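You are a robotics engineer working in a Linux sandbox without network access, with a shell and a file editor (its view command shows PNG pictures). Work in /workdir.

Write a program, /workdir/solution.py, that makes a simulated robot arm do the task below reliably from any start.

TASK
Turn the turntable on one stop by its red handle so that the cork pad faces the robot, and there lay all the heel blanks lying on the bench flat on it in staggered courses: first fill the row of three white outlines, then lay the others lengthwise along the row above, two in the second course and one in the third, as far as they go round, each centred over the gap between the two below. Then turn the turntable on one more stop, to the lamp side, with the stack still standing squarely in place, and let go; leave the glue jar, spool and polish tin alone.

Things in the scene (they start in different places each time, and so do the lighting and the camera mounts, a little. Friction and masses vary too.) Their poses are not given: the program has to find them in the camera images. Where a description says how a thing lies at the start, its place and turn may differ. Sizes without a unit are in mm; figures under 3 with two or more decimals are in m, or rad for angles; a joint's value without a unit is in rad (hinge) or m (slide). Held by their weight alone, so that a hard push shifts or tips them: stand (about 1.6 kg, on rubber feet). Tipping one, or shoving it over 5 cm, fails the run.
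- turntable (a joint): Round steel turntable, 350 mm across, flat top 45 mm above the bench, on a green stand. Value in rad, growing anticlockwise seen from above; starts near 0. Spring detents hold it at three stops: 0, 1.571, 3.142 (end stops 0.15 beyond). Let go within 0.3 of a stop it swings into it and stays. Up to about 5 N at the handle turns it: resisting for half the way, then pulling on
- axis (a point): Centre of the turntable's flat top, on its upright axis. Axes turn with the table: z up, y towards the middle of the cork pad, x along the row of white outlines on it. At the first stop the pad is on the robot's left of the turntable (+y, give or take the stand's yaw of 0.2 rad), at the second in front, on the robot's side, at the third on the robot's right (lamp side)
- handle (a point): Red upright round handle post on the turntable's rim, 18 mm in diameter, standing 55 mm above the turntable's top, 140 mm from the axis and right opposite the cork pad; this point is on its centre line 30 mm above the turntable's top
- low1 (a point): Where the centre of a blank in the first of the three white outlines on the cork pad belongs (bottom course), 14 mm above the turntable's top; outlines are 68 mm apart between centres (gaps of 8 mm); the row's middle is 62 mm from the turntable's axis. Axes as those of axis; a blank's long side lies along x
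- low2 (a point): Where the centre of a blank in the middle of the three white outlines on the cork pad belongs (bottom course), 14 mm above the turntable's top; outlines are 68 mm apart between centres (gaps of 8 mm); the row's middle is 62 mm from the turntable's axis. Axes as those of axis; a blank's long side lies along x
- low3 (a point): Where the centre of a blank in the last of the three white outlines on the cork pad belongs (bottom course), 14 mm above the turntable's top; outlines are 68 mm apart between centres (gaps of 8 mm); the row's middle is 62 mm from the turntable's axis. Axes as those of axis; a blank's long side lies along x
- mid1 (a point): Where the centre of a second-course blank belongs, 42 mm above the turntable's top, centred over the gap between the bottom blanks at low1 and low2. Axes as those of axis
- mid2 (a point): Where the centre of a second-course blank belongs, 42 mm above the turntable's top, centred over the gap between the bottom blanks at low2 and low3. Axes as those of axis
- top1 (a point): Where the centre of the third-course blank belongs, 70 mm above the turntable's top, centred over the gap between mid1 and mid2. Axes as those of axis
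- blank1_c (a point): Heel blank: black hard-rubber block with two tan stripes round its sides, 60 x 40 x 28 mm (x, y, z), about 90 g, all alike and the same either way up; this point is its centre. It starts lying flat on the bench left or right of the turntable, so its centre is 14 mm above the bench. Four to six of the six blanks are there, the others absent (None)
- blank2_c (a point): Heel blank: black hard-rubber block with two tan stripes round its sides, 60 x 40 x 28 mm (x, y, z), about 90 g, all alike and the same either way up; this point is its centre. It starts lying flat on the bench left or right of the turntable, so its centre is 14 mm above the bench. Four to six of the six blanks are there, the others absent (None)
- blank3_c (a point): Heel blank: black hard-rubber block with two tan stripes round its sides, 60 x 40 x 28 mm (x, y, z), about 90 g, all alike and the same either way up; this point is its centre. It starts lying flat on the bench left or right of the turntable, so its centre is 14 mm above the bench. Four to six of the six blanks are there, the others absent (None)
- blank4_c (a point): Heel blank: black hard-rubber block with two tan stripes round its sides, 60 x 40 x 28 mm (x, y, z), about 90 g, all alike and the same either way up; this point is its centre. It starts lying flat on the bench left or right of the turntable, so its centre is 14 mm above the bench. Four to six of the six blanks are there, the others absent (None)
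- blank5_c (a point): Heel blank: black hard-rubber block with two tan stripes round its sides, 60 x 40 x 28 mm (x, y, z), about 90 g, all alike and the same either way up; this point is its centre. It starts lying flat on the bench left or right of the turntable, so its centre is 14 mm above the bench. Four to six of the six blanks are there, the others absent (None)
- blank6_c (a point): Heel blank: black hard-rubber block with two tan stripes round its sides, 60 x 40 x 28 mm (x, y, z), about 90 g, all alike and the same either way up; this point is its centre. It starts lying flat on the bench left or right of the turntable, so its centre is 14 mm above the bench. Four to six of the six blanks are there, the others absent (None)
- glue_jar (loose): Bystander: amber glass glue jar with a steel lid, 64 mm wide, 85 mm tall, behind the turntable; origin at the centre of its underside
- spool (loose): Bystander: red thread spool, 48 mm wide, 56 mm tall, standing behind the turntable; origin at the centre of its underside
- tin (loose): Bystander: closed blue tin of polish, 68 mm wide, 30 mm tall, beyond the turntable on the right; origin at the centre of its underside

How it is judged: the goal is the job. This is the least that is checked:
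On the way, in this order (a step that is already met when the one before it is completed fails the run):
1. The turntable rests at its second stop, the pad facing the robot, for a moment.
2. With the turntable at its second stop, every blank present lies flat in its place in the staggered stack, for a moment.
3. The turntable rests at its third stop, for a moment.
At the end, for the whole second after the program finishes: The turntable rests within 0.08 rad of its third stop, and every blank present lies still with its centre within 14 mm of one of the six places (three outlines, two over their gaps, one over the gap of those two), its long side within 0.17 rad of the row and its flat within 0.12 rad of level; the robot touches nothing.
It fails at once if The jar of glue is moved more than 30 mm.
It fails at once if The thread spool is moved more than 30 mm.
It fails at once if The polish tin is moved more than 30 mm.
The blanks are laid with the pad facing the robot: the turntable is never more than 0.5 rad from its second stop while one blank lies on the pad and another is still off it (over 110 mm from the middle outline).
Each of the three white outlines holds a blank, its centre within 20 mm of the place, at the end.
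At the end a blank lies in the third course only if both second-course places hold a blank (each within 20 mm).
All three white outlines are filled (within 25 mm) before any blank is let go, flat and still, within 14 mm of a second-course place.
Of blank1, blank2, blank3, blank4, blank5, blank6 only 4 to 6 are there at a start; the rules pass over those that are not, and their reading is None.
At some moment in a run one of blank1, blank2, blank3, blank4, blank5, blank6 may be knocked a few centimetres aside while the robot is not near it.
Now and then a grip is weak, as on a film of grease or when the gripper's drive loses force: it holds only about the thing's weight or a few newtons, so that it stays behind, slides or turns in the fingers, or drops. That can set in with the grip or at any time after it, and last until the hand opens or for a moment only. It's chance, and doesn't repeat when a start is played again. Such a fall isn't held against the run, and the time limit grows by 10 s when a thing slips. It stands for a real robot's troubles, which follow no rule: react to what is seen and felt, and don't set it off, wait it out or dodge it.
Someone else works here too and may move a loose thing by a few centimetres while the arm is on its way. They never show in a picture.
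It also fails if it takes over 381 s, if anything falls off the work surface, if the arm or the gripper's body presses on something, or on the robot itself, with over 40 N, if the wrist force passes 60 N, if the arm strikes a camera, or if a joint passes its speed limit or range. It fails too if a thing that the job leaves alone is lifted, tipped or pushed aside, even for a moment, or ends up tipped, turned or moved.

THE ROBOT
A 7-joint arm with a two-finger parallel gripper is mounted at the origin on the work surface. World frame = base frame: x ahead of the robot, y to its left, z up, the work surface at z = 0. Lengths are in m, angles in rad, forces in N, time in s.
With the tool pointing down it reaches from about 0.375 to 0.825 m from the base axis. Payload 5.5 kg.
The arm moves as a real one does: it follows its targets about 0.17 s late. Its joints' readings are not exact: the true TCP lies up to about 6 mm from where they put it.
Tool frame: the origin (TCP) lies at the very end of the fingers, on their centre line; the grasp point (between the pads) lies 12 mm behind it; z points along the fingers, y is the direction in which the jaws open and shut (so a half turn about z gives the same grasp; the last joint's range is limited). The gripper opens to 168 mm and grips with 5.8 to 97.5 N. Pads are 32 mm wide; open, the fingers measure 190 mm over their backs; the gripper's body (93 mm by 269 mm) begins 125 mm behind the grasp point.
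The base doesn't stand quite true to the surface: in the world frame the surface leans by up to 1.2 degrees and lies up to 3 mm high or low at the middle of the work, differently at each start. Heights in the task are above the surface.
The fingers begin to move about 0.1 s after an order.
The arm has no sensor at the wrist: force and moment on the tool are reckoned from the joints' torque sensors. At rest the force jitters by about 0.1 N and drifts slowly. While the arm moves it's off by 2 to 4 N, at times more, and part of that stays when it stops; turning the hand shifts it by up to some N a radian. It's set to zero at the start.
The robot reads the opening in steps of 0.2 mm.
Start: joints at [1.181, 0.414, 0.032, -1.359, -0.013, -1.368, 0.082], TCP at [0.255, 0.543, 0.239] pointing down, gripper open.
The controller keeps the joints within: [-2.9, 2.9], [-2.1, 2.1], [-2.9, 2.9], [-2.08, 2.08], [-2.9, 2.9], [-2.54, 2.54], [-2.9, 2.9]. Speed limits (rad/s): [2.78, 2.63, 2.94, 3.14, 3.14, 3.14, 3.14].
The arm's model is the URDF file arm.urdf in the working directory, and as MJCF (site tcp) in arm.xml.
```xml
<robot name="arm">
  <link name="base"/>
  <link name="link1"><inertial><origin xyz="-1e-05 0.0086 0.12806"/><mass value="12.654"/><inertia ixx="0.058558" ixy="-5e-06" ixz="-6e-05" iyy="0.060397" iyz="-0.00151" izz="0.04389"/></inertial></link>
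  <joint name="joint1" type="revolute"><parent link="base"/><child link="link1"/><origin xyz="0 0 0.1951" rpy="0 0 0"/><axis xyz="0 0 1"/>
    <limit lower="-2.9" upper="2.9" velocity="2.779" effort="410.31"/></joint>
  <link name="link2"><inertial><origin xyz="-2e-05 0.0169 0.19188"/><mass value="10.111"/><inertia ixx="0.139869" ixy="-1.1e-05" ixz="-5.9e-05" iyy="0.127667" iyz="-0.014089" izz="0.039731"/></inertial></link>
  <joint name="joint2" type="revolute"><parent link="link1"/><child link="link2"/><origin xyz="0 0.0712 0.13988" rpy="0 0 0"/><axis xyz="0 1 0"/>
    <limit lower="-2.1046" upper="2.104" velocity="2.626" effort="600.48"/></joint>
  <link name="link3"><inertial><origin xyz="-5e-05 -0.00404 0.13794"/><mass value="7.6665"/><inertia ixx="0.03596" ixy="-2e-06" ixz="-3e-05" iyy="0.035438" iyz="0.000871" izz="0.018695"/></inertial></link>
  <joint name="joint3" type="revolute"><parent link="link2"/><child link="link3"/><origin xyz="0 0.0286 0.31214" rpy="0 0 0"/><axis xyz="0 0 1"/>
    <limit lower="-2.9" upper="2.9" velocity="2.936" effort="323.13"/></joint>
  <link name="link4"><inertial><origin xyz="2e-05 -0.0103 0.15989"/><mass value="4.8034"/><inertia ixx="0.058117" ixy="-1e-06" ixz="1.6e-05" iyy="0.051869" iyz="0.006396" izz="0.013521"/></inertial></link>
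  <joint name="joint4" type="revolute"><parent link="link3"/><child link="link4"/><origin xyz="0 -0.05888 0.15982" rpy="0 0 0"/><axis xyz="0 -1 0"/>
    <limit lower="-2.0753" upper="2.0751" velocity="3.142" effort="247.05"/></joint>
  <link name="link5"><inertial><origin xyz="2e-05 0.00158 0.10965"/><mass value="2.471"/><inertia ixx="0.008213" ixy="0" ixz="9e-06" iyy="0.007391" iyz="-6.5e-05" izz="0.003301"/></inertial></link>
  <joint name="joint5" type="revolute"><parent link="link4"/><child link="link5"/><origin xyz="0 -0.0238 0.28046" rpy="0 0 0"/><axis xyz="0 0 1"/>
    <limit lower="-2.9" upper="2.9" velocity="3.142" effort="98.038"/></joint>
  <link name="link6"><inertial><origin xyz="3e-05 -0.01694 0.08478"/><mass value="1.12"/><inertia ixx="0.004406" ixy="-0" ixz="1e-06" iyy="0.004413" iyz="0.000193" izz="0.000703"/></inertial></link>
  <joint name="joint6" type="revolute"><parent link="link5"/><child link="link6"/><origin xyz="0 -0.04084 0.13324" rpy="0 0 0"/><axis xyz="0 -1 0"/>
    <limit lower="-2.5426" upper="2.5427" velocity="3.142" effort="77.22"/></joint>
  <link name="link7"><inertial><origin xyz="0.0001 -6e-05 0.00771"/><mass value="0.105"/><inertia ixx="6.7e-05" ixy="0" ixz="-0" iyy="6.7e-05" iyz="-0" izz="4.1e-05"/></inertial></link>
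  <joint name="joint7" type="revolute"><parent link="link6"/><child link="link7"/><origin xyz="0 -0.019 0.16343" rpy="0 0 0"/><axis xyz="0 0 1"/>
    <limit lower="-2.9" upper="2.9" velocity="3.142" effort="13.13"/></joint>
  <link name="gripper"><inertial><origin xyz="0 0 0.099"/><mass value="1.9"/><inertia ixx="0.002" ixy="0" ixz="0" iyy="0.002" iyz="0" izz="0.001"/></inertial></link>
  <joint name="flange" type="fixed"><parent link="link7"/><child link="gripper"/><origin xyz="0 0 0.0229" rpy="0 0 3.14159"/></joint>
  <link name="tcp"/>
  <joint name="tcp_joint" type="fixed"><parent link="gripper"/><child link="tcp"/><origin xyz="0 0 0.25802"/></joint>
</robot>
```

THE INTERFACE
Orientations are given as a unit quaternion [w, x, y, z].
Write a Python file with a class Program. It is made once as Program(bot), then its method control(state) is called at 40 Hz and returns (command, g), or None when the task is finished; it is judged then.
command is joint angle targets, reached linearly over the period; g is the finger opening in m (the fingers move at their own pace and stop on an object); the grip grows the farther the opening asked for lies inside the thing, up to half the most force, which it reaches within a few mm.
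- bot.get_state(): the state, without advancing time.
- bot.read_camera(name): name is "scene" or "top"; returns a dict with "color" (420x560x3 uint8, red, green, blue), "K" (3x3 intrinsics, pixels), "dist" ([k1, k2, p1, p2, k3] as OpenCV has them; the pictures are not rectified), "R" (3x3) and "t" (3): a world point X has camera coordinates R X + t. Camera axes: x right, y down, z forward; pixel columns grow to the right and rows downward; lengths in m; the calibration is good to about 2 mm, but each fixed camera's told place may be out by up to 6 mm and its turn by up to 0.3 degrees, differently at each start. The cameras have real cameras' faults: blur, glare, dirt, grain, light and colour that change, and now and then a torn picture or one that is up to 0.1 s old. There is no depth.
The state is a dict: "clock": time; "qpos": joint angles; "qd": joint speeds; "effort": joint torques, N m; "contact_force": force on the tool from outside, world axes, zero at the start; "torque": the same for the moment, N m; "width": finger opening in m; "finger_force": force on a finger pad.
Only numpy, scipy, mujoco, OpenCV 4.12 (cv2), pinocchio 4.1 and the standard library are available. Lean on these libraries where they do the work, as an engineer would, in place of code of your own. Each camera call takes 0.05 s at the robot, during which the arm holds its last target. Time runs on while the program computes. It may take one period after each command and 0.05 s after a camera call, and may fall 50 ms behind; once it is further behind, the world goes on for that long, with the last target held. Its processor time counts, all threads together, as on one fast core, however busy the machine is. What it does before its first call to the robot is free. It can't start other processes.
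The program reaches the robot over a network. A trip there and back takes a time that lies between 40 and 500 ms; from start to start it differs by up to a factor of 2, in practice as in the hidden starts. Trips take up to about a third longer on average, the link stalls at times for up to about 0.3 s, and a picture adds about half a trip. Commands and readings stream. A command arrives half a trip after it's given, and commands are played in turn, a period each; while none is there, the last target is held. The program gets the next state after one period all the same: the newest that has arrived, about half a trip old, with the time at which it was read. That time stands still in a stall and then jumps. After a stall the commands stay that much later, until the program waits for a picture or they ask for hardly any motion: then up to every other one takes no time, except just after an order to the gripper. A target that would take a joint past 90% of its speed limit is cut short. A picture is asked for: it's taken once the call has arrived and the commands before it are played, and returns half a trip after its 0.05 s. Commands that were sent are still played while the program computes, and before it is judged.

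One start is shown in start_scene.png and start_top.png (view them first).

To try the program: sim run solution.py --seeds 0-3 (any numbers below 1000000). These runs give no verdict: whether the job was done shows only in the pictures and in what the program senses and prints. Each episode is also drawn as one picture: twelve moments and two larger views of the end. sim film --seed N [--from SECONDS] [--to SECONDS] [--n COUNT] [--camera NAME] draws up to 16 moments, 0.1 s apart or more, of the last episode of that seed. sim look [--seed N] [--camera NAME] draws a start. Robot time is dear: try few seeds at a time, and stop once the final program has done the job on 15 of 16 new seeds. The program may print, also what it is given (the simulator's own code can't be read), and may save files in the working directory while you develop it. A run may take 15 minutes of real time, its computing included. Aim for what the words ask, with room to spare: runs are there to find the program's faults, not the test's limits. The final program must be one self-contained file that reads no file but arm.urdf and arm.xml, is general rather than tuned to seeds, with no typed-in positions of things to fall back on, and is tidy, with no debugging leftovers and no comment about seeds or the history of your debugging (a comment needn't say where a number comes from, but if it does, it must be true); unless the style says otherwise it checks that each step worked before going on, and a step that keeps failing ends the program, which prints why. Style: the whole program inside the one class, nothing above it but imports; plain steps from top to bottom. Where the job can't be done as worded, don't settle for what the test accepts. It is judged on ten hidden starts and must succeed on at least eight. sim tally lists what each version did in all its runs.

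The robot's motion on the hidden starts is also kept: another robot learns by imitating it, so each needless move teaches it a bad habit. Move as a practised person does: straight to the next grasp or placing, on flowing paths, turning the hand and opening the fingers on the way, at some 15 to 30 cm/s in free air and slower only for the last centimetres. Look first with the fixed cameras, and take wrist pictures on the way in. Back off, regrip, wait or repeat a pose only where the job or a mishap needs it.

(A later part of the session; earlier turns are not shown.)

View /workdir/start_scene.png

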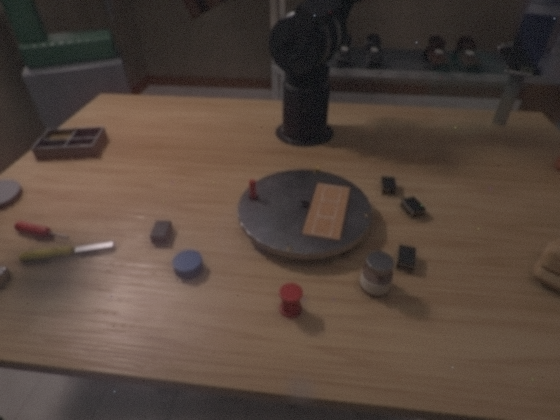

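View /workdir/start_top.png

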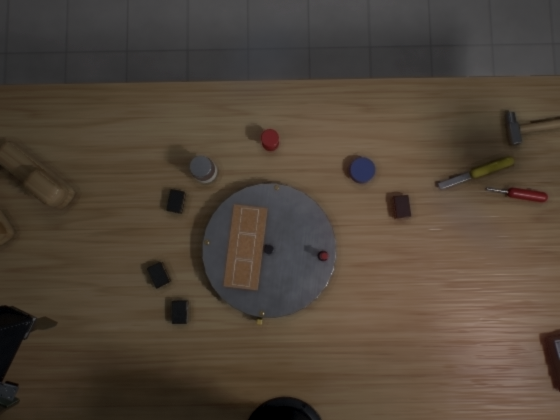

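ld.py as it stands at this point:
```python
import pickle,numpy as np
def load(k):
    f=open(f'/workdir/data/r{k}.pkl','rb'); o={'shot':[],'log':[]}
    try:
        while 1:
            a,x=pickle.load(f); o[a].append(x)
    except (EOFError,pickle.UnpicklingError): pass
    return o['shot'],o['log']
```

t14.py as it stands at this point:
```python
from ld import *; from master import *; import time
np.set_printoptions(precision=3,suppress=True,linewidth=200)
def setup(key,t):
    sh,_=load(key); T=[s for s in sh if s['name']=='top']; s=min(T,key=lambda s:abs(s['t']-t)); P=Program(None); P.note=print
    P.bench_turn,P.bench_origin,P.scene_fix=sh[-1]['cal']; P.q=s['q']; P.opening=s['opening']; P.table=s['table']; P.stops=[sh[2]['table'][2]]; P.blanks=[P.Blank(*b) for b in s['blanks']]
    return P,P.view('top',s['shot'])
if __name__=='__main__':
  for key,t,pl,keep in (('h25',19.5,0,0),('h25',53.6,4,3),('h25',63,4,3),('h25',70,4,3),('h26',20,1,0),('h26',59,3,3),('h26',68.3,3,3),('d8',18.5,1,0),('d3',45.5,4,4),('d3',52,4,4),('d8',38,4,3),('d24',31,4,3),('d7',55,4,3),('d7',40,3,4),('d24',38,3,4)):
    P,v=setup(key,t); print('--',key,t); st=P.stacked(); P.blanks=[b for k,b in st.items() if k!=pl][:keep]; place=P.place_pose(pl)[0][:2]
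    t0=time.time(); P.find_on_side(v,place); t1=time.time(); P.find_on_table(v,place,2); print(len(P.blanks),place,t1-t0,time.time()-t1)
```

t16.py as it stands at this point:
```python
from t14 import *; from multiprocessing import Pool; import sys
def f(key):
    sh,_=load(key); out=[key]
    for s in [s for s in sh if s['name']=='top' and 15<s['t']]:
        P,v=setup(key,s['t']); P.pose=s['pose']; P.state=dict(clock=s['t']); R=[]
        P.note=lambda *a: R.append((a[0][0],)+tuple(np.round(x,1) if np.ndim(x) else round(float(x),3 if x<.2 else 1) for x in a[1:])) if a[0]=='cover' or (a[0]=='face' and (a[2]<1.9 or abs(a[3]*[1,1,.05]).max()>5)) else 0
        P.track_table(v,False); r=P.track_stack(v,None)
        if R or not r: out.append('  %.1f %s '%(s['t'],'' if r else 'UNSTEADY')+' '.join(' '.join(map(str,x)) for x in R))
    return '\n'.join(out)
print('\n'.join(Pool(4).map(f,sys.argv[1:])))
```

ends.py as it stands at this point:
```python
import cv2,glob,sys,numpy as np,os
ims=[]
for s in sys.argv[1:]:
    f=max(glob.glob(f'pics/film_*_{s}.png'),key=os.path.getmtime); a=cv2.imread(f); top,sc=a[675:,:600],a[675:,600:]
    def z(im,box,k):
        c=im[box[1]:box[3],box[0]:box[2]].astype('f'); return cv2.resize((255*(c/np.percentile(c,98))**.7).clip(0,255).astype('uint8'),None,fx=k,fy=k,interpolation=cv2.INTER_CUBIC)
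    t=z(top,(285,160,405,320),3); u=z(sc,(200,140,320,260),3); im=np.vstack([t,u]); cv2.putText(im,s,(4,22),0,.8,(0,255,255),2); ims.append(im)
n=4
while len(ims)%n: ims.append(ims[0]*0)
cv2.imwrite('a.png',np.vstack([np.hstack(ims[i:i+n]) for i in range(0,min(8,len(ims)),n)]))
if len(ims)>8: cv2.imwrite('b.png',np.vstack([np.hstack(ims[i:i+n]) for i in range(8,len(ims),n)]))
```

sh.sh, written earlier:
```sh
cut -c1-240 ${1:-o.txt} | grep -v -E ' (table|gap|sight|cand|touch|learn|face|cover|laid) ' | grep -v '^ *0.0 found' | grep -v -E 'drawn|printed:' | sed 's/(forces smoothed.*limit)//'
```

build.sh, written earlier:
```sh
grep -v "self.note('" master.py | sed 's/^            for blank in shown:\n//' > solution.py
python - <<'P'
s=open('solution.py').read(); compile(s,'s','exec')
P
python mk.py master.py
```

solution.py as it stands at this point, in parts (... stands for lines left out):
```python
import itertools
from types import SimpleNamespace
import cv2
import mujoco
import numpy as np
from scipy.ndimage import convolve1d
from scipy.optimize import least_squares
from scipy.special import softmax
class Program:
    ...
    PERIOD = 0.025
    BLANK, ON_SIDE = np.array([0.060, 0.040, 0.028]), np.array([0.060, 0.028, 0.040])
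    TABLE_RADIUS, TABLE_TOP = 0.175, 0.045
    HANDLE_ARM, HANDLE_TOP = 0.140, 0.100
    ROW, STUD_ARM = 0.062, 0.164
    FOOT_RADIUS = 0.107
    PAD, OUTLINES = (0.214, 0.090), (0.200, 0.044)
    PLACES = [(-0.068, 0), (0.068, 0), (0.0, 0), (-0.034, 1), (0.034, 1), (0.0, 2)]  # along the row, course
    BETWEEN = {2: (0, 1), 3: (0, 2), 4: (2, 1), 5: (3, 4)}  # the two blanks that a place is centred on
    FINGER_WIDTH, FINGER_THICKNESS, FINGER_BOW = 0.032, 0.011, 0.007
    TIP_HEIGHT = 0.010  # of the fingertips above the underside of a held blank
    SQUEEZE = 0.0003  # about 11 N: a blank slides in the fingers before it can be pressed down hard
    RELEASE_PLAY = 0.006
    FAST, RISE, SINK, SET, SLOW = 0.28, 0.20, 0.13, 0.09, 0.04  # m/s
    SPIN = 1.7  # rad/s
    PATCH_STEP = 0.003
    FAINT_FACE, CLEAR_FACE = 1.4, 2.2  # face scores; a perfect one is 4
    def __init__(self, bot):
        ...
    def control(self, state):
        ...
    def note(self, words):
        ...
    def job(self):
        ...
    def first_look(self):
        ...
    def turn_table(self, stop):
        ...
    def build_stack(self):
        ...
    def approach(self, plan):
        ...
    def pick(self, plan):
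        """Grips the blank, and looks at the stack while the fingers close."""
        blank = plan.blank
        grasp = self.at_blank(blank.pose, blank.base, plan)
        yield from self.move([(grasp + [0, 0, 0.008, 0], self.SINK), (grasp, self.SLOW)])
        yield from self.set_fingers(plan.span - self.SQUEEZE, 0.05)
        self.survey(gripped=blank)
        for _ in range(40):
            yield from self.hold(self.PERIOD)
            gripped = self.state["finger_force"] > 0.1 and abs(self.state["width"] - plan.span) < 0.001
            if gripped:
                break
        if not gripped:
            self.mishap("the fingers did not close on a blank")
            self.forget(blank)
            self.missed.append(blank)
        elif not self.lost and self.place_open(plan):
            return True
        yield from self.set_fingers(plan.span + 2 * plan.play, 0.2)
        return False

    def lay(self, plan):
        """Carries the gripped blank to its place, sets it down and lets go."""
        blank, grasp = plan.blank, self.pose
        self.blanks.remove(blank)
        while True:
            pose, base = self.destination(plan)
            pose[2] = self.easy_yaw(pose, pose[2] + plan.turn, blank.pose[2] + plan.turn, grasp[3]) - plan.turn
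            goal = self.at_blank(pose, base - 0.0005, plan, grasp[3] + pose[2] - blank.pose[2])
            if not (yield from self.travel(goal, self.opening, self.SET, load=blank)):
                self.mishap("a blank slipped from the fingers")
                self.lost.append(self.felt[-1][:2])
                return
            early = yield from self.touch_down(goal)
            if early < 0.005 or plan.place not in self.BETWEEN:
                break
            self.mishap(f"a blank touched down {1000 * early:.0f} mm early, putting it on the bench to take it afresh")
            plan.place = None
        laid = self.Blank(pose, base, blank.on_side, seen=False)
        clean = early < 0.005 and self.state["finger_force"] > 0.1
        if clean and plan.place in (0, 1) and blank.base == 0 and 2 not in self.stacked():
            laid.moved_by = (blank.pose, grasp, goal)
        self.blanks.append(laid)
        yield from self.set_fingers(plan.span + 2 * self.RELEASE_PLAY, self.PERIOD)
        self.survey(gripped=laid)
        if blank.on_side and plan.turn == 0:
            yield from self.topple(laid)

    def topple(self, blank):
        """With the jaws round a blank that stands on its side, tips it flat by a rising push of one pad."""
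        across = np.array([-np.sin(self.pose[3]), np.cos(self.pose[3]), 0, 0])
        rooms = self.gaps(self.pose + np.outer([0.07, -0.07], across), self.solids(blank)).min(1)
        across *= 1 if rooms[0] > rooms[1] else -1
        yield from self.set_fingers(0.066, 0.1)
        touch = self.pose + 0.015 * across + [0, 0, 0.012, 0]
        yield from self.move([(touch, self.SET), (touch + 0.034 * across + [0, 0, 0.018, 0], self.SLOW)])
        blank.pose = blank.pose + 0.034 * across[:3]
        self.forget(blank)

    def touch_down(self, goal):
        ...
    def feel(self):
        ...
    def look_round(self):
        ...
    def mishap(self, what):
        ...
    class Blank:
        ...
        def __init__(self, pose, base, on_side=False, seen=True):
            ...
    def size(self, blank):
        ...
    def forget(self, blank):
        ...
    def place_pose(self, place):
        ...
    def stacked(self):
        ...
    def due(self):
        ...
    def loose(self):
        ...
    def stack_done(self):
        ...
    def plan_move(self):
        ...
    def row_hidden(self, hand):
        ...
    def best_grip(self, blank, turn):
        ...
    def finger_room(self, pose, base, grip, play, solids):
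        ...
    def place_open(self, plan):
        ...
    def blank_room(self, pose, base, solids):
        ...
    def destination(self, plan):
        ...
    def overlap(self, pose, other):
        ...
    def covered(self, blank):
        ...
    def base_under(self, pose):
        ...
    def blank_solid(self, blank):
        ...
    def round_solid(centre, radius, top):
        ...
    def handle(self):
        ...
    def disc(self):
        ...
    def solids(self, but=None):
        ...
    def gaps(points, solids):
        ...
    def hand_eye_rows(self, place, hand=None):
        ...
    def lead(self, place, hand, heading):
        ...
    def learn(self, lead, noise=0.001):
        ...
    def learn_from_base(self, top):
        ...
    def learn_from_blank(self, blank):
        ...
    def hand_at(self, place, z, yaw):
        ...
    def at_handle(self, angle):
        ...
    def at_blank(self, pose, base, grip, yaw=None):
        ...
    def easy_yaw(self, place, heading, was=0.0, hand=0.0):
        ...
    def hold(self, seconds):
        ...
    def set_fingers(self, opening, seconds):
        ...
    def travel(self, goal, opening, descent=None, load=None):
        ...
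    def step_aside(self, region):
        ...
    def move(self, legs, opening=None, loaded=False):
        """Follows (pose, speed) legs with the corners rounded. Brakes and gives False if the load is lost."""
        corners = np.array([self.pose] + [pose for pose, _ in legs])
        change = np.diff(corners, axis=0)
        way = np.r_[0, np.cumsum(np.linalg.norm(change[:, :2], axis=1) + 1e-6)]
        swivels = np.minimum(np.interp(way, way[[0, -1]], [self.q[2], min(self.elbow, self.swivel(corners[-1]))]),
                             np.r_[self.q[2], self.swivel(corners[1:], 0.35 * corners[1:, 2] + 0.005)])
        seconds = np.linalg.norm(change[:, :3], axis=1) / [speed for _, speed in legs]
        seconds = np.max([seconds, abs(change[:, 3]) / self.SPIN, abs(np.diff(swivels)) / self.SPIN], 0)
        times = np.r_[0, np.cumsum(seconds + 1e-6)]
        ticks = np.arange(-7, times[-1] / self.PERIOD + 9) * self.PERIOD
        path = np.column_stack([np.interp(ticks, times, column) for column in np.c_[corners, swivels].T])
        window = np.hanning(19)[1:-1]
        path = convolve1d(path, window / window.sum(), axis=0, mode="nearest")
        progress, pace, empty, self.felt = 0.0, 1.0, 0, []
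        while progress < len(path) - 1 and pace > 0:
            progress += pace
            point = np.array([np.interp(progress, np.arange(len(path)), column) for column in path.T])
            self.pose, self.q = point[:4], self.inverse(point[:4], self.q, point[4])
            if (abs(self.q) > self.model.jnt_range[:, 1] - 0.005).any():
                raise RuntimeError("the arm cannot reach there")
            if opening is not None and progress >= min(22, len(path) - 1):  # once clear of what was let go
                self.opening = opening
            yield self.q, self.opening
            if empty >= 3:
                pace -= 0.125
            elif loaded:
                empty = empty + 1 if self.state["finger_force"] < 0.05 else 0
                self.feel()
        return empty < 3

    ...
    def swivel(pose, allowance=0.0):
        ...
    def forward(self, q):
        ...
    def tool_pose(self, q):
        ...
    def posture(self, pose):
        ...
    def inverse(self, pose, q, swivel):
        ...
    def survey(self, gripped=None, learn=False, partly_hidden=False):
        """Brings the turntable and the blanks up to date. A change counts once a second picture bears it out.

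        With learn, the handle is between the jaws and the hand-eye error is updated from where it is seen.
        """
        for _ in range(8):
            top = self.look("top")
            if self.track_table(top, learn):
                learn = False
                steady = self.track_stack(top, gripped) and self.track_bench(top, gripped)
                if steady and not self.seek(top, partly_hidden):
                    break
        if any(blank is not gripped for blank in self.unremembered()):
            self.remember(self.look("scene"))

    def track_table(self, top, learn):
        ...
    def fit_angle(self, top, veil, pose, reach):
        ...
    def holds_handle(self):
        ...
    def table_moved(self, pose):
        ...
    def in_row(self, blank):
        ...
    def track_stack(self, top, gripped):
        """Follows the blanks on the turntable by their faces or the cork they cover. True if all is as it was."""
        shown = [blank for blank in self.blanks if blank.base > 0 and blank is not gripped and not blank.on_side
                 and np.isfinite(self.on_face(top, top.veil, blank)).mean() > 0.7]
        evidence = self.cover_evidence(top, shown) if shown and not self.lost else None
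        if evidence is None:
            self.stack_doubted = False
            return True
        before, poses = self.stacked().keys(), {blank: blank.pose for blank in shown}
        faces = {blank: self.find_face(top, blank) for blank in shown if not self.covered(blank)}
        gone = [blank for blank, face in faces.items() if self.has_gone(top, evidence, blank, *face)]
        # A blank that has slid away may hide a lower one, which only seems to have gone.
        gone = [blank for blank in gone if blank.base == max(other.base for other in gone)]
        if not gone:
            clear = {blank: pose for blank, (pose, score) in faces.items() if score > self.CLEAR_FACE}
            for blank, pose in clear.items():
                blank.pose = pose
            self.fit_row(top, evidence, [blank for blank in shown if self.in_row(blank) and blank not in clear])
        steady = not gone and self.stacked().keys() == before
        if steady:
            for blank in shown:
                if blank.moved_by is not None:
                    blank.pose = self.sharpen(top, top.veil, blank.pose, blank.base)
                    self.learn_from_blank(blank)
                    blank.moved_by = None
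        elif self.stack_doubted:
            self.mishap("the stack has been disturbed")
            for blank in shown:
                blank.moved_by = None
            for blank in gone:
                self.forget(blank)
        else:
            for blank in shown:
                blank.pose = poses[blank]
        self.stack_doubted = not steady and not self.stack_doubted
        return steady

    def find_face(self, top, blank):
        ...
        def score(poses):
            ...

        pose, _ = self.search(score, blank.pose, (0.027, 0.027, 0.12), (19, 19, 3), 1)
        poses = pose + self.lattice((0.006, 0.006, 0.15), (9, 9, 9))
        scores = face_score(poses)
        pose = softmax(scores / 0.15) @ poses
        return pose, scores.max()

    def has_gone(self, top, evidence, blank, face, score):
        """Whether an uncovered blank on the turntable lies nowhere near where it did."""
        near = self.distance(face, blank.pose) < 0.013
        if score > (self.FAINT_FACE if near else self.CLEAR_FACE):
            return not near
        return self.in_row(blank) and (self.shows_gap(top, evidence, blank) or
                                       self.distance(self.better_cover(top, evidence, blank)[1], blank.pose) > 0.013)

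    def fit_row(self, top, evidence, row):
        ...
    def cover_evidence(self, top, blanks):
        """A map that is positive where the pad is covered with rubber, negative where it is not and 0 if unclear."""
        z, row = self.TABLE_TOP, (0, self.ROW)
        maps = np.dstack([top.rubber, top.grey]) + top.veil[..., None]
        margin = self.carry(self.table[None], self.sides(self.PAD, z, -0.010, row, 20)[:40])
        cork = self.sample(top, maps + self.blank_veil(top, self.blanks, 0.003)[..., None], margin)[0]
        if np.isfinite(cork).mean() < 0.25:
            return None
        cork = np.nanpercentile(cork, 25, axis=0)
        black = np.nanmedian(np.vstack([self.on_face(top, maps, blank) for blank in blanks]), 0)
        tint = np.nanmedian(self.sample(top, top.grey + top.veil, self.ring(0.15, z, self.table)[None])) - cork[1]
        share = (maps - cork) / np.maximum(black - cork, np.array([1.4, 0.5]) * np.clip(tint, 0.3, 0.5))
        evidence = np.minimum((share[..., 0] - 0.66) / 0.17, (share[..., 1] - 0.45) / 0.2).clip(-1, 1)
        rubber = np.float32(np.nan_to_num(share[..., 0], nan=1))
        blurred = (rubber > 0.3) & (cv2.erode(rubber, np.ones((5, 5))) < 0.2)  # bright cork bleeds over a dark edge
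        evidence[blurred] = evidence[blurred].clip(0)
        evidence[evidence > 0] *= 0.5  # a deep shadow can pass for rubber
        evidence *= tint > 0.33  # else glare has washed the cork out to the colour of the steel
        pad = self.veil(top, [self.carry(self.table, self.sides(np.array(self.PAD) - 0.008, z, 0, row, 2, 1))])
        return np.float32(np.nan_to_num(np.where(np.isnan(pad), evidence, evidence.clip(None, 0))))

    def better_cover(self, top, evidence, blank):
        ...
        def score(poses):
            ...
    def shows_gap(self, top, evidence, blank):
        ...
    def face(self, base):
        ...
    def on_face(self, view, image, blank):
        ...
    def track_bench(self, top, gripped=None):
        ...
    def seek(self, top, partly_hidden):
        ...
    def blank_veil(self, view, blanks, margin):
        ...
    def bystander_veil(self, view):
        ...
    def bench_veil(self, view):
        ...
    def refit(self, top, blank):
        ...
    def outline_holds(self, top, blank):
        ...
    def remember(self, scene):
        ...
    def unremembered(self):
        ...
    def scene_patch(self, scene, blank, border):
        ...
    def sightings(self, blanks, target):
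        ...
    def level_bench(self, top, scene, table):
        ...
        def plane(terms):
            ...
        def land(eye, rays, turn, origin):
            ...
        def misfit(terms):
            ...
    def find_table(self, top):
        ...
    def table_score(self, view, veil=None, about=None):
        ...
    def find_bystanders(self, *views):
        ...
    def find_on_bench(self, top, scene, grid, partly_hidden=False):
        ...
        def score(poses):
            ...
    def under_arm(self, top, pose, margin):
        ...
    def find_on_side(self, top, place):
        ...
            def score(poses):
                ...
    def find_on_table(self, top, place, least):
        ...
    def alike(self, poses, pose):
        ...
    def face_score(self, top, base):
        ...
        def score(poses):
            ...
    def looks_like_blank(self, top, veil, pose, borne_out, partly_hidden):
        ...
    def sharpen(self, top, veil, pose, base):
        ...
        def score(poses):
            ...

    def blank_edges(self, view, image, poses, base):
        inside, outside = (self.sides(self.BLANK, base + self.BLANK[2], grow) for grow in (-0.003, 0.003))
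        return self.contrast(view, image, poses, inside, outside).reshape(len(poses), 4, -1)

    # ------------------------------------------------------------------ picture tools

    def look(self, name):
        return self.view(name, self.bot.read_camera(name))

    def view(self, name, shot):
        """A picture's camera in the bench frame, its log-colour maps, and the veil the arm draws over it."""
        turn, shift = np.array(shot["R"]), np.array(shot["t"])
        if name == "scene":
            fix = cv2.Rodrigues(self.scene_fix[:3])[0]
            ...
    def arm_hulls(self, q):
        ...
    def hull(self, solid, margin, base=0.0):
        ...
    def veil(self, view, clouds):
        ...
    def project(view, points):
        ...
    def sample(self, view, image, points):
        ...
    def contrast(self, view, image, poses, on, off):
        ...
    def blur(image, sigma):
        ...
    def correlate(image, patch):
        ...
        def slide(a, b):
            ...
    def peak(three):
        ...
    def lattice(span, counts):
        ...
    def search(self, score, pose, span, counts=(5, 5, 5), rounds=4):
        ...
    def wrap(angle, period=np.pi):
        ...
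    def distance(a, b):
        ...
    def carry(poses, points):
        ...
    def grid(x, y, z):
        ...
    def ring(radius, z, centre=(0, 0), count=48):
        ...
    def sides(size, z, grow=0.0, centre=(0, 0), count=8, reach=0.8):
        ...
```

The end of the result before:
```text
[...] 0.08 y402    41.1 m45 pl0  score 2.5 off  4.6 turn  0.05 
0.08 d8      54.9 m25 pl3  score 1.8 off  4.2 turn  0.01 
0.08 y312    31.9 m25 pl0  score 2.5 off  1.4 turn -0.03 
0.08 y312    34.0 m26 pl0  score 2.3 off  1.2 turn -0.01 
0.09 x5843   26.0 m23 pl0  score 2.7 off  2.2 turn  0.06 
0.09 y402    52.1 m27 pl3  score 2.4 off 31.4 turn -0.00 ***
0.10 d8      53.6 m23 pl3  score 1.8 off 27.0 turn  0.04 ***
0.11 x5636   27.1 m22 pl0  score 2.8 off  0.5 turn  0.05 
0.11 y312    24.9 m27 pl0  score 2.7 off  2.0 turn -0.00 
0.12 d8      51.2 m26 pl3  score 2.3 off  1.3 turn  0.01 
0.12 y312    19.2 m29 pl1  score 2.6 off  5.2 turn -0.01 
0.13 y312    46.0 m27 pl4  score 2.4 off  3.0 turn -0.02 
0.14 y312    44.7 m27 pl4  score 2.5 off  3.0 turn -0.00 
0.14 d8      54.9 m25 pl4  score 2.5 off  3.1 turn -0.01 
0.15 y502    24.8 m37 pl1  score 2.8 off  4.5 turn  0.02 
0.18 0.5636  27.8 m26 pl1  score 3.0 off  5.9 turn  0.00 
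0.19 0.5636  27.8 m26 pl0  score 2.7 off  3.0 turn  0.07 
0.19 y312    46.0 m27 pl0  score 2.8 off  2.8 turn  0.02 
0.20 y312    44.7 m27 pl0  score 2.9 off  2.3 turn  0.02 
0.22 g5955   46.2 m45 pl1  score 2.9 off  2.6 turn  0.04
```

```bash
cd /workdir && cat > z6.py <<'E'
from ld import *; import glob,collections
C=collections.Counter()
for f in sorted(glob.glob('data/r*.pkl')):
    k=f[6:-4]
    try: sh,log=load(k)
    except: continue
    run=[]
    for st,q,g,p in log+[(None,0,0,0)]:
        if abs(g-.0397)<1e-5 or abs(g-.0597)<1e-5: run.append((st['width']-g-.0003,st['finger_force']))
        elif run:
            r=np.array(run); run=[]
            if len(r)>30:
                w,F=r[-5]; C[(round(w*1000,1),int(F/4)*4)]+=1
                if F>16: print(k,round(w*1000,1),round(F),len(r))
print(sorted(C.items()))
E
python z6.py; cat hook.py; cat ed.py
```

```text
0.5625 0.8 44 60
0.5625 0.0 17 106
0.5625 0.2 23 106
0.5625 0.4 29 109
0.5636 0.6 38 110
0.5636 0.6 36 95
0.5655 0.2 20 91
0.5655 0.2 19 110
0.5659 0.2 22 112
0.5659 0.4 28 93
0.5677 0.2 20 111
0.5677 0.2 21 96
0.5709 0.0 18 106
0.5709 0.8 44 99
0.5749 0.2 21 117
0.5749 0.0 18 115
0.5762 0.2 19 91
0.5762 0.4 29 109
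0.5791 0.2 25 71
0.5805 0.2 19 117
0.5827 0.6 34 93
0.5830 0.2 25 104
0.5845 0.8 43 71
0.5878 0.4 29 112
0.5878 2.4 45 42
0.5878 1.9 46 42
0.5878 1.7 46 42
0.5884 0.2 20 96
0.5884 0.2 26 102
0.5955 0.2 22 86
0.5955 0.2 24 117
0.5957 0.4 32 97
d24 0.6 34 93
d3 0.2 22 86
d3 0.4 31 87
d7 0.8 43 71
g5625 0.8 44 60
g5625 0.0 17 106
g5625 0.2 23 106
g5625 0.4 29 109
g5655 0.2 20 91
g5655 0.2 19 110
g5955 0.2 22 86
g5955 0.2 24 117
h25 0.4 27 92
h26 0.0 18 106
h26 0.8 44 99
k1 0.2 25 104
k3 0.2 19 109
k3 0.4 32 110
o0.5884 0.2 20 96
o0.5884 0.2 26 102
x5636 0.6 37 111
x5636 0.2 21 79
x5843 0.2 20 91
x5843 0.1 19 52
x5843 0.4 27 54
y312 0.2 19 113
y312 0.2 19 98
y402 0.2 21 117
y402 0.0 18 115
y404 0.4 32 97
y502 0.4 29 112
y502 2.4 45 42
y502 1.9 46 42
y502 1.7 46 42
[((np.float64(-0.3), 0), 34), ((np.float64(-0.1), 8), 7), ((np.float64(0.0), 4), 2), ((np.float64(0.0), 8), 137), ((np.float64(0.0), 12), 68), ((np.float64(0.0), 16), 6), ((np.float64(0.1), 12), 3), ((np.float64(0.1), 16), 1), ((np.float64(0.2), 16), 11), ((np.float64(0.2), 20), 14), ((np.float64(0.2), 24), 5), ((np.float64(0.4), 24), 3), ((np.float64(0.4), 28), 7), ((np.float64(0.4), 32), 2), ((np.float64(0.6), 32), 3), ((np.float64(0.6), 36), 2), ((np.float64(0.8), 40), 4), ((np.float64(0.8), 44), 2), ((np.float64(1.7), 44), 2), ((np.float64(1.9), 44), 2), ((np.float64(2.4), 44), 2)]
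_D=Program
class Program(_D):
    done=()
    def lay(s,plan):
        yield from super().lay(plan)
        n=len(s.blanks)-len(s.loose()); across=np.array([-np.sin(s.pose[3]), np.cos(s.pose[3]), 0, 0])
        if (across[0]<0)!=(s.table[1]>0): across=-across
        if n==1 and 'low' not in s.done and plan.turn==0:
            s.done+=('low',); s.note('HOOK tip low'); s.blanks[-1].moved_by=None
            yield from s.set_fingers(.08,.1); t=s.pose+.016*across+[0,0,.005,0]
            yield from s.move([(t,.09),(t+.025*across+[0,0,.02,0],.04),(t+.048*across+[0,0,.028,0],.04)])
        if n==4 and plan.place in (3,4) and 'mid' not in s.done:
            s.done+=('mid',); s.note('HOOK flick mid')
            yield from s.set_fingers(.165,.5); t=s.pose.copy()
            yield from s.move([(t+.1*across,.45)])
            yield from s.move([(s.pose+[0,0,.05,0],.2)])
def edit(*pairs, f='master.py'):
    s=open(f).read()
    for a,b in pairs:
        assert s.count(a)==1,(s.count(a),a)
        s=s.replace(a,b)
    open(f,'w').write(s)
def between(a,b,new,f='master.py'):
    s=open(f).read(); i=s.index(a); j=s.index(b,i); open(f,'w').write(s[:i]+new+s[j:])
```

```bash
cd /workdir && cat > e1.py <<'E'
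from ed import *
edit(
('''abs(self.state["width"] - plan.span) < 0.001
''','''-0.001 < self.state["width"] - plan.span < 0.0025
'''),
('''            self.forget(blank)
            self.missed.append(blank)
''','''            self.forget(blank)
            if self.state["finger_force"] < 0.1:
                self.missed.append(blank)
'''),
('self.travel(goal, self.opening, self.SET, load=blank)','self.travel(goal, plan.span - self.SQUEEZE, self.SET, load=blank)'),
('''progress >= min(22, len(path) - 1):  # once clear of what was let go
                self.opening = opening
''','''progress == min(22, len(path) - 1):  # once clear of what was let go
                self.opening = opening
            if loaded and progress == len(path) - 16:  # a blank wedged askew is held too hard to be set down
                self.opening = max(self.opening, self.state["width"] - self.SQUEEZE)
'''),
('''            top = self.look("top")
            if self.track_table(top, learn):''','''            on_table = any(self.distance(place, self.table) < self.TABLE_RADIUS for place in self.lost)
            top = self.look("top", tries=6 if on_table or self.stack_doubted else 1)
            if self.track_table(top, learn):'''),
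('''            clear = {blank: pose for blank, (pose, score) in faces.items() if score > self.CLEAR_FACE}
''','''            # A face that shows pure black cannot be told from its shadow.
            clear = {blank: pose for blank, (pose, score) in faces.items() if score > self.CLEAR_FACE
                     and np.median(self.on_face(top, top.light, blank)) > 0.07 * top.light.mean()}
'''),
('''    def look(self, name):
        return self.view(name, self.bot.read_camera(name))
''','''    def look(self, name, tries=1):
        """A fresh view. The exposure flickers, so in murky light the brightest of several tries is taken."""
        shots = [self.bot.read_camera(name)]
        while len(shots) < tries and shots[-1]["color"].mean() < 32:
            shots.append(self.bot.read_camera(name))
        return self.view(name, max(shots, key=lambda shot: shot["color"].mean()))
'''))
E
python e1.py && sh build.sh && awk 'length>120' solution.py; python - <<'E'
from t14 import *
P,v=setup('y502',37.5); print(v.light.mean()/2, 22.6)
E
python t16.py y502 y312 x5636 x5843 d8 0.5843 0.5636 | cut -c1-200
```

```text
26.288424 22.6
y502
  24.5  f 0.045 3.3 [ -3.1   6.2 140.5] c 186.0 0.045 [-2.2  3.8 66. ]
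  37.5  f 0.045 3.3 [  -3.5    2.5 -178.4] f 0.045 3.2 [ -5.7   4.7 -17.6] c 130.6 0.045 [-4.2  2.  84. ]
  37.8  f 0.045 3.1 [  -2.7    2.3 -147.4] f 0.045 3.2 [-5.1  4.6 -3.6] c 112.1 0.045 [-4.2  2.  90. ]
  45.4 UNSTEADY f 0.045 1.4 [-2.2 -0.1 42.7] f 0.045 2.4 [ -2.3  15.8 157.1]
  45.7  f 0.045 3.5 [   0.8   -7.9 -101.2]
  46.6 UNSTEADY f 0.045 3.1 [  5.7  -6.3 -36.5] f 0.045 2.5 [  5.6  -5.2 -29.8]
  46.9 UNSTEADY f 0.045 2.9 [ -2.   -1.5 145.8] f 0.045 1.9 [ -0.4 -28.5  -2.9] f 0.045 2.4 [ -3.8  23.9 184.5]
  55.4 UNSTEADY f 0.045 3.3 [   2.6   -2.4 -106.8] f 0.045 2.8 [ 28.8   8.9 261. ]
  56.6 UNSTEADY f 0.045 3.3 [   2.7   -2.5 -115.3] f 0.045 2.5 [ 28.8   9.1 261. ]
  56.9 UNSTEADY f 0.045 2.6 [ 28.9   8.8 262.2]
  57.1  f 0.045 2.9 [   2.6   -2.4 -116.7]
  58.0  f 0.045 3.3 [   2.5   -2.5 -100.3] c 119.3 0.045 [  3.2  -2.8 -60. ]
  59.1  f 0.045 2.7 [  -2.     5.9 -231.3] c 130.0 0.045 [  -3.    10.8 -336. ]
  67.0  f 0.045 3.3 [  -0.     2.8 -214.7]
  68.3  f 0.073 3.2 [ -0.3  -0.7 159.1]
  73.6  f 0.045 3.2 [  -0.1    2.6 -219.8]
  75.4  f 0.045 2.5 [   1.2    0.2 -211.6]
  76.4  f 0.045 3.4 [   0.1    1.2 -199.9]
  77.1  f 0.045 3.4 [  -0.1    1.5 -207. ]
  85.8 UNSTEADY f 0.045 3.0 [ 1.3  9.4 92.4] c 413.0 0.045 [ 2.  11.8 54. ]
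  86.2 UNSTEADY f 0.045 2.3 [ 1.6  8.8 34.2] c 346.6 0.045 [ 2. 12. 30.]
y312
  24.9 UNSTEADY f 0.045 3.1 [-20.3  22.  -25.7]
  25.1 UNSTEADY f 0.045 3.3 [-20.8  21.4 -12.5]
  25.3  f 0.045 3.6 [ -6.2   3.9 193.3]
  44.7  c 191.2 0.045 [ 0.8  4.2 48. ] c 188.3 0.045 [ 2.  5. 36.]
x5636
  40.2  c 518.3 0.045 [10.   1.2 96. ]
  42.6 UNSTEADY f 0.073 2.4 [-5.8  4.7 56.7] c 222.8 0.045 [ 0.   7.2 30. ]
  43.0 UNSTEADY f 0.073 2.2 [ -5.9   5.6 146. ] c 214.3 0.045 [  0.  12. -24.] c 114.5 0.073 [  1.8   5.8 126. ]
  43.4 UNSTEADY f 0.045 2.2 [ -1.    6.5 139.6] f 0.045 2.2 [29.7 -0.1 53. ]
  45.4 UNSTEADY f 0.045 1.7 [ -1.5   6.2 125.5] f 0.045 2.5 [28.9  0.1 66.9]
  45.9 UNSTEADY f 0.045 1.4 [ -1.1   5.4 143.3] f 0.045 2.5 [ 29.5  -0.5 110.9]
  47.9  c 116.0 0.045 [ 4.2  0.8 24. ]
  62.4  f 0.045 2.5 [-1.5  6.4 15.7]
x5843
  26.0  f 0.045 2.7 [  0.7  -2.8 143.9] f 0.045 3.1 [-2.   5.2 27.7] c 222.9 0.045 [-2.8  5.8 12. ]
  32.6  f 0.045 3.0 [  0.1   2.8 129.4]
  46.2  c 140.5 0.045 [ 2.  5. 66.]
  46.9  c 115.8 0.045 [ 2.  5. 66.]
  53.6  f 0.073 2.5 [ 1.  -6.  -8.3]
  57.5 UNSTEADY f 0.073 2.8 [  1.  -28.9  68.4]
  83.4 UNSTEADY f 0.073 2.8 [  0.8 -28.8  79.8]
  93.4 UNSTEADY f 0.073 2.7 [  2.3 -28.   15.9]
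d8
  18.3 UNSTEADY f 0.045 -2.947 [  1.9  -2.4 -19.8]
  18.6 UNSTEADY f 0.045 -3.323 [ -0.3  -3.  -16.6]
  53.6  f 0.073 1.8 [26.1  6.5 37.2] f 0.073 2.5 [5.2 2.7 9. ]
  54.9  f 0.073 1.8 [-3.5  2.4  8.1]
0.5843
  54.2  c 145.6 0.045 [ -5.    5.8 -24. ] c 118.9 0.045 [  3.8   3.  -30. ]
0.5636
  21.1  f 0.045 3.4 [1.2 6.7 3.8] c 253.8 0.045 [ -1.2   6.2 -24. ]
  40.9  c 398.4 0.045 [ 8.  2. 66.]
  41.2  c 468.0 0.045 [10.  2. 24.]
  47.9  f 0.045 1.4 [  4.5  -4.4 188.1] f 0.045 1.8 [ -2.2   0.2 -25.5]
  58.1  f 0.045 2.8 [-4.7 -7.1 38.8]
  58.5  f 0.045 1.9 [ -4.2   3.4 -52.8] f 0.045 1.1 [ 25.3 -16.8 -22. ]
  66.2  f 0.045 2.5 [ 5.5  3.5 38.4]
```

```bash
cd /workdir && cat > e2.py <<'E'
from ed import *
edit(
('''            # A face that shows pure black cannot be told from its shadow.
            clear = {blank: pose for blank, (pose, score) in faces.items() if score > self.CLEAR_FACE
                     and np.median(self.on_face(top, top.light, blank)) > 0.07 * top.light.mean()}
''','''            clear = {blank: pose for blank, (pose, score) in faces.items()
                     if score > self.CLEAR_FACE and not self.blacked_out(top, blank)}
'''),
('''        evidence[evidence > 0] *= 0.5  # a deep shadow can pass for rubber
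''','''        murky = any(self.blacked_out(top, blank) for blank in blanks)
        evidence[evidence > 0] *= 0.15 if murky else 0.5  # a deep shadow can pass for rubber
'''),
('''    def has_gone(self''','''    def blacked_out(self, top, blank):
        """Whether a blank shows as pure black, so that it cannot be told from its shadow."""
        return np.median(self.on_face(top, top.light, blank)) < 0.07 * top.light.mean()

    def has_gone(self'''))
E
python e2.py && sh build.sh && awk 'length>120' solution.py; python t16.py y502 y312 x5636 x5843 d8 0.5843 0.5636 | cut -c1-200 | grep -E '^[^ ]| c |UNST'
```

```text
y502
  24.5  f 0.045 3.3 [ -3.1   6.2 140.5] c 110.0 0.045 [-3.   3.8 66. ]
  45.4 UNSTEADY f 0.045 1.4 [-2.2 -0.1 42.7] f 0.045 2.4 [ -2.3  15.8 157.1]
  46.6 UNSTEADY f 0.045 3.1 [  5.7  -6.3 -36.5] f 0.045 2.5 [  5.6  -5.2 -29.8]
  46.9 UNSTEADY f 0.045 2.9 [ -2.   -1.5 145.8] f 0.045 1.9 [ -0.4 -28.5  -2.9] f 0.045 2.4 [ -3.8  23.9 184.5]
  55.4 UNSTEADY f 0.045 3.3 [   2.6   -2.4 -106.8] f 0.045 2.8 [ 28.8   8.9 261. ]
  56.6 UNSTEADY f 0.045 3.3 [   2.7   -2.5 -115.3] f 0.045 2.5 [ 28.8   9.1 261. ]
  56.9 UNSTEADY f 0.045 2.6 [ 28.9   8.8 262.2]
  85.8 UNSTEADY f 0.045 3.0 [ 1.3  9.4 92.4] c 348.6 0.045 [ 2.  12.2 30. ]
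  86.2 UNSTEADY f 0.045 2.3 [ 1.6  8.8 34.2] c 270.3 0.045 [ 2.  11.8 54. ]
y312
  24.9 UNSTEADY f 0.045 3.1 [-20.3  22.  -25.7]
  25.1 UNSTEADY f 0.045 3.3 [-20.8  21.4 -12.5]
  44.7  c 191.2 0.045 [ 0.8  4.2 48. ] c 188.3 0.045 [ 2.  5. 36.]
x5636
  40.2  c 518.3 0.045 [10.   1.2 96. ]
  42.6 UNSTEADY f 0.073 2.4 [-5.8  4.7 56.7] c 222.8 0.045 [ 0.   7.2 30. ]
  43.0 UNSTEADY f 0.073 2.2 [ -5.9   5.6 146. ] c 214.3 0.045 [  0.  12. -24.] c 114.5 0.073 [  1.8   5.8 126. ]
  43.4 UNSTEADY f 0.045 2.2 [ -1.    6.5 139.6] f 0.045 2.2 [29.7 -0.1 53. ]
  45.4 UNSTEADY f 0.045 1.7 [ -1.5   6.2 125.5] f 0.045 2.5 [28.9  0.1 66.9]
  45.9 UNSTEADY f 0.045 1.4 [ -1.1   5.4 143.3] f 0.045 2.5 [ 29.5  -0.5 110.9]
x5843
  26.0  f 0.045 2.7 [  0.7  -2.8 143.9] f 0.045 3.1 [-2.   5.2 27.7] c 152.3 0.045 [-2.8  5.8 12. ]
  46.2  c 131.5 0.045 [ 1.2  5.8 90. ]
  57.5 UNSTEADY f 0.073 2.8 [  1.  -28.9  68.4]
  83.4 UNSTEADY f 0.073 2.8 [  0.8 -28.8  79.8]
  93.4 UNSTEADY f 0.073 2.7 [  2.3 -28.   15.9]
d8
  18.3 UNSTEADY f 0.045 -2.947 [  1.9  -2.4 -19.8]
  18.6 UNSTEADY f 0.045 -3.323 [ -0.3  -3.  -16.6]
0.5843
  54.2  c 145.6 0.045 [ -5.    5.8 -24. ] c 118.9 0.045 [  3.8   3.  -30. ]
0.5636
  21.1  f 0.045 3.4 [1.2 6.7 3.8] c 207.7 0.045 [ -1.2   6.2 -24. ]
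  40.9  c 398.4 0.045 [ 8.  2. 66.]
  41.2  c 468.0 0.045 [10.  2. 24.]
```

```bash
cd /workdir && cat dev.py > devh.py && cat >> devh.py <<'E'
_D=Program
class Program(_D):
    errs=[.08,-.12,.16,-.1,.13,.06,0,0,0,0,0,0,0,0,0]
    def approach(s,plan):
        ok=yield from super().approach(plan)
        if ok and plan.blank.base==0: plan.blank.pose=plan.blank.pose+[0,0,s.errs.pop(0)]
        return ok
    def touch_down(s,goal):
        r=yield from super().touch_down(goal)
        s.note('HOOK',s.state['width'],s.opening,s.state['finger_force'])
        return r
E
(sim run solution.py --seeds 502 > o.txt 2>&1; sh sh.sh o.txt;  sim run devh.py --seeds 404 > o2.txt 2>&1; cut -c1-200 o2.txt | grep -E 'seed|peaks|HOOK|touch|the |blank|done|Stop'); python ends.py 502 404
```

View /workdir/a.png

```text
seed 502: ran (64.57 s, 1.1 s of it while the program computed)
  peaks : {'wrist_N': 16.54, 'joint_speed': 0.72}; upsets: ['blank1 was moved 20 mm at 2.9 s', 'blank2 knocked at 53.8 s']
    0.0 s: 6 blanks found
    5.9 s: a blank is not where it was
    12.1 s: a blank is not where it was
    49.5 s: the stack has been disturbed
    62.9 s: done: turned by 3.13 rad, blanks seen within 2 mm
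1 run
seed 404: ran (59.84 s, 1.75 s of it while the program computed)
  peaks (forces smoothed over 0.04 s; joint_speed as a share of its limit): {'wrist_N': 37.25, 'joint_speed': 0.7}; upsets: ['blank1 was moved 27 mm at 11.0 s']
    0.0 4 blanks found
    15.3 touch 0.0 1.454 1.454
    15.3 HOOK 0.041 0.0403 23.9129
    15.3 a blank is not where it was
    23.2 touch 0.0 0.8498 0.8498
    23.2 HOOK 0.042 0.0414 27.1116
    28.7 the fingers did not close on a blank
    37.8 touch 0.0 0.9543 0.9543
    37.8 HOOK 0.0408 0.0403 21.3222
    42.8 the fingers did not close on a blank
    51.2 touch 0.0 1.1692 1.1692
    51.2 HOOK 0.0413 0.0406 27.8595
    57.9 done: turned by 3.14 rad, blanks seen within 5 mm
seed 404 drawn, picture: /workdir/pics/film_144_404.png
```

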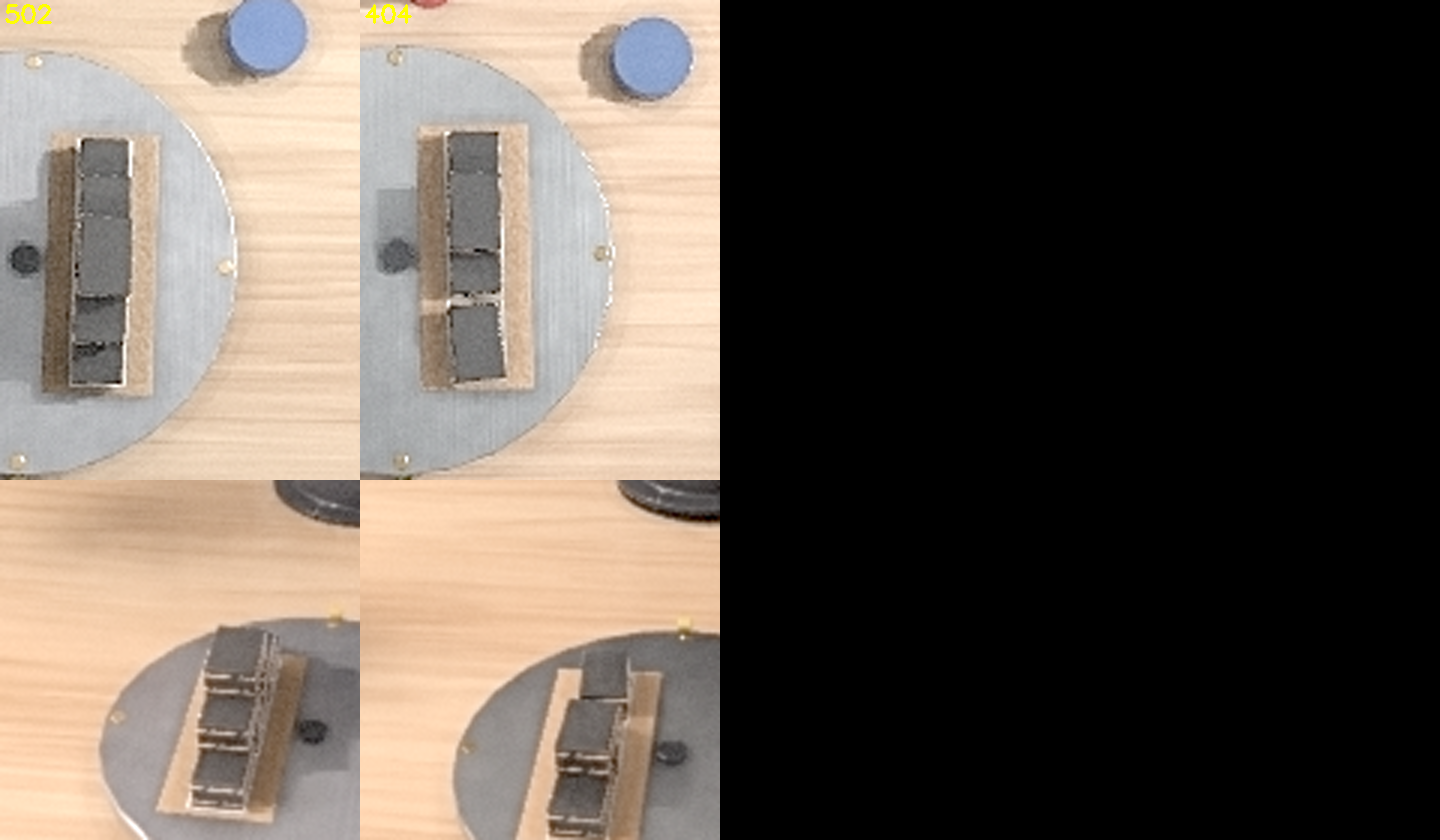

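```bash
cd /workdir && python - <<'E'
from ed import *
edit(('''                self.opening = max(self.opening, self.state["width"] - self.SQUEEZE)
''','''                spring_back = 1.4e-5 * (self.state["finger_force"] - 12)
                self.opening = max(self.opening, self.state["width"] + spring_back - self.SQUEEZE)
'''))
E
sh build.sh; sim film --seed 502 --from 45 --to 60 --n 16 --camera top
```

```text
picture: /workdir/pics/part_7_502.png
```

View /workdir/pics/part_7_502.png

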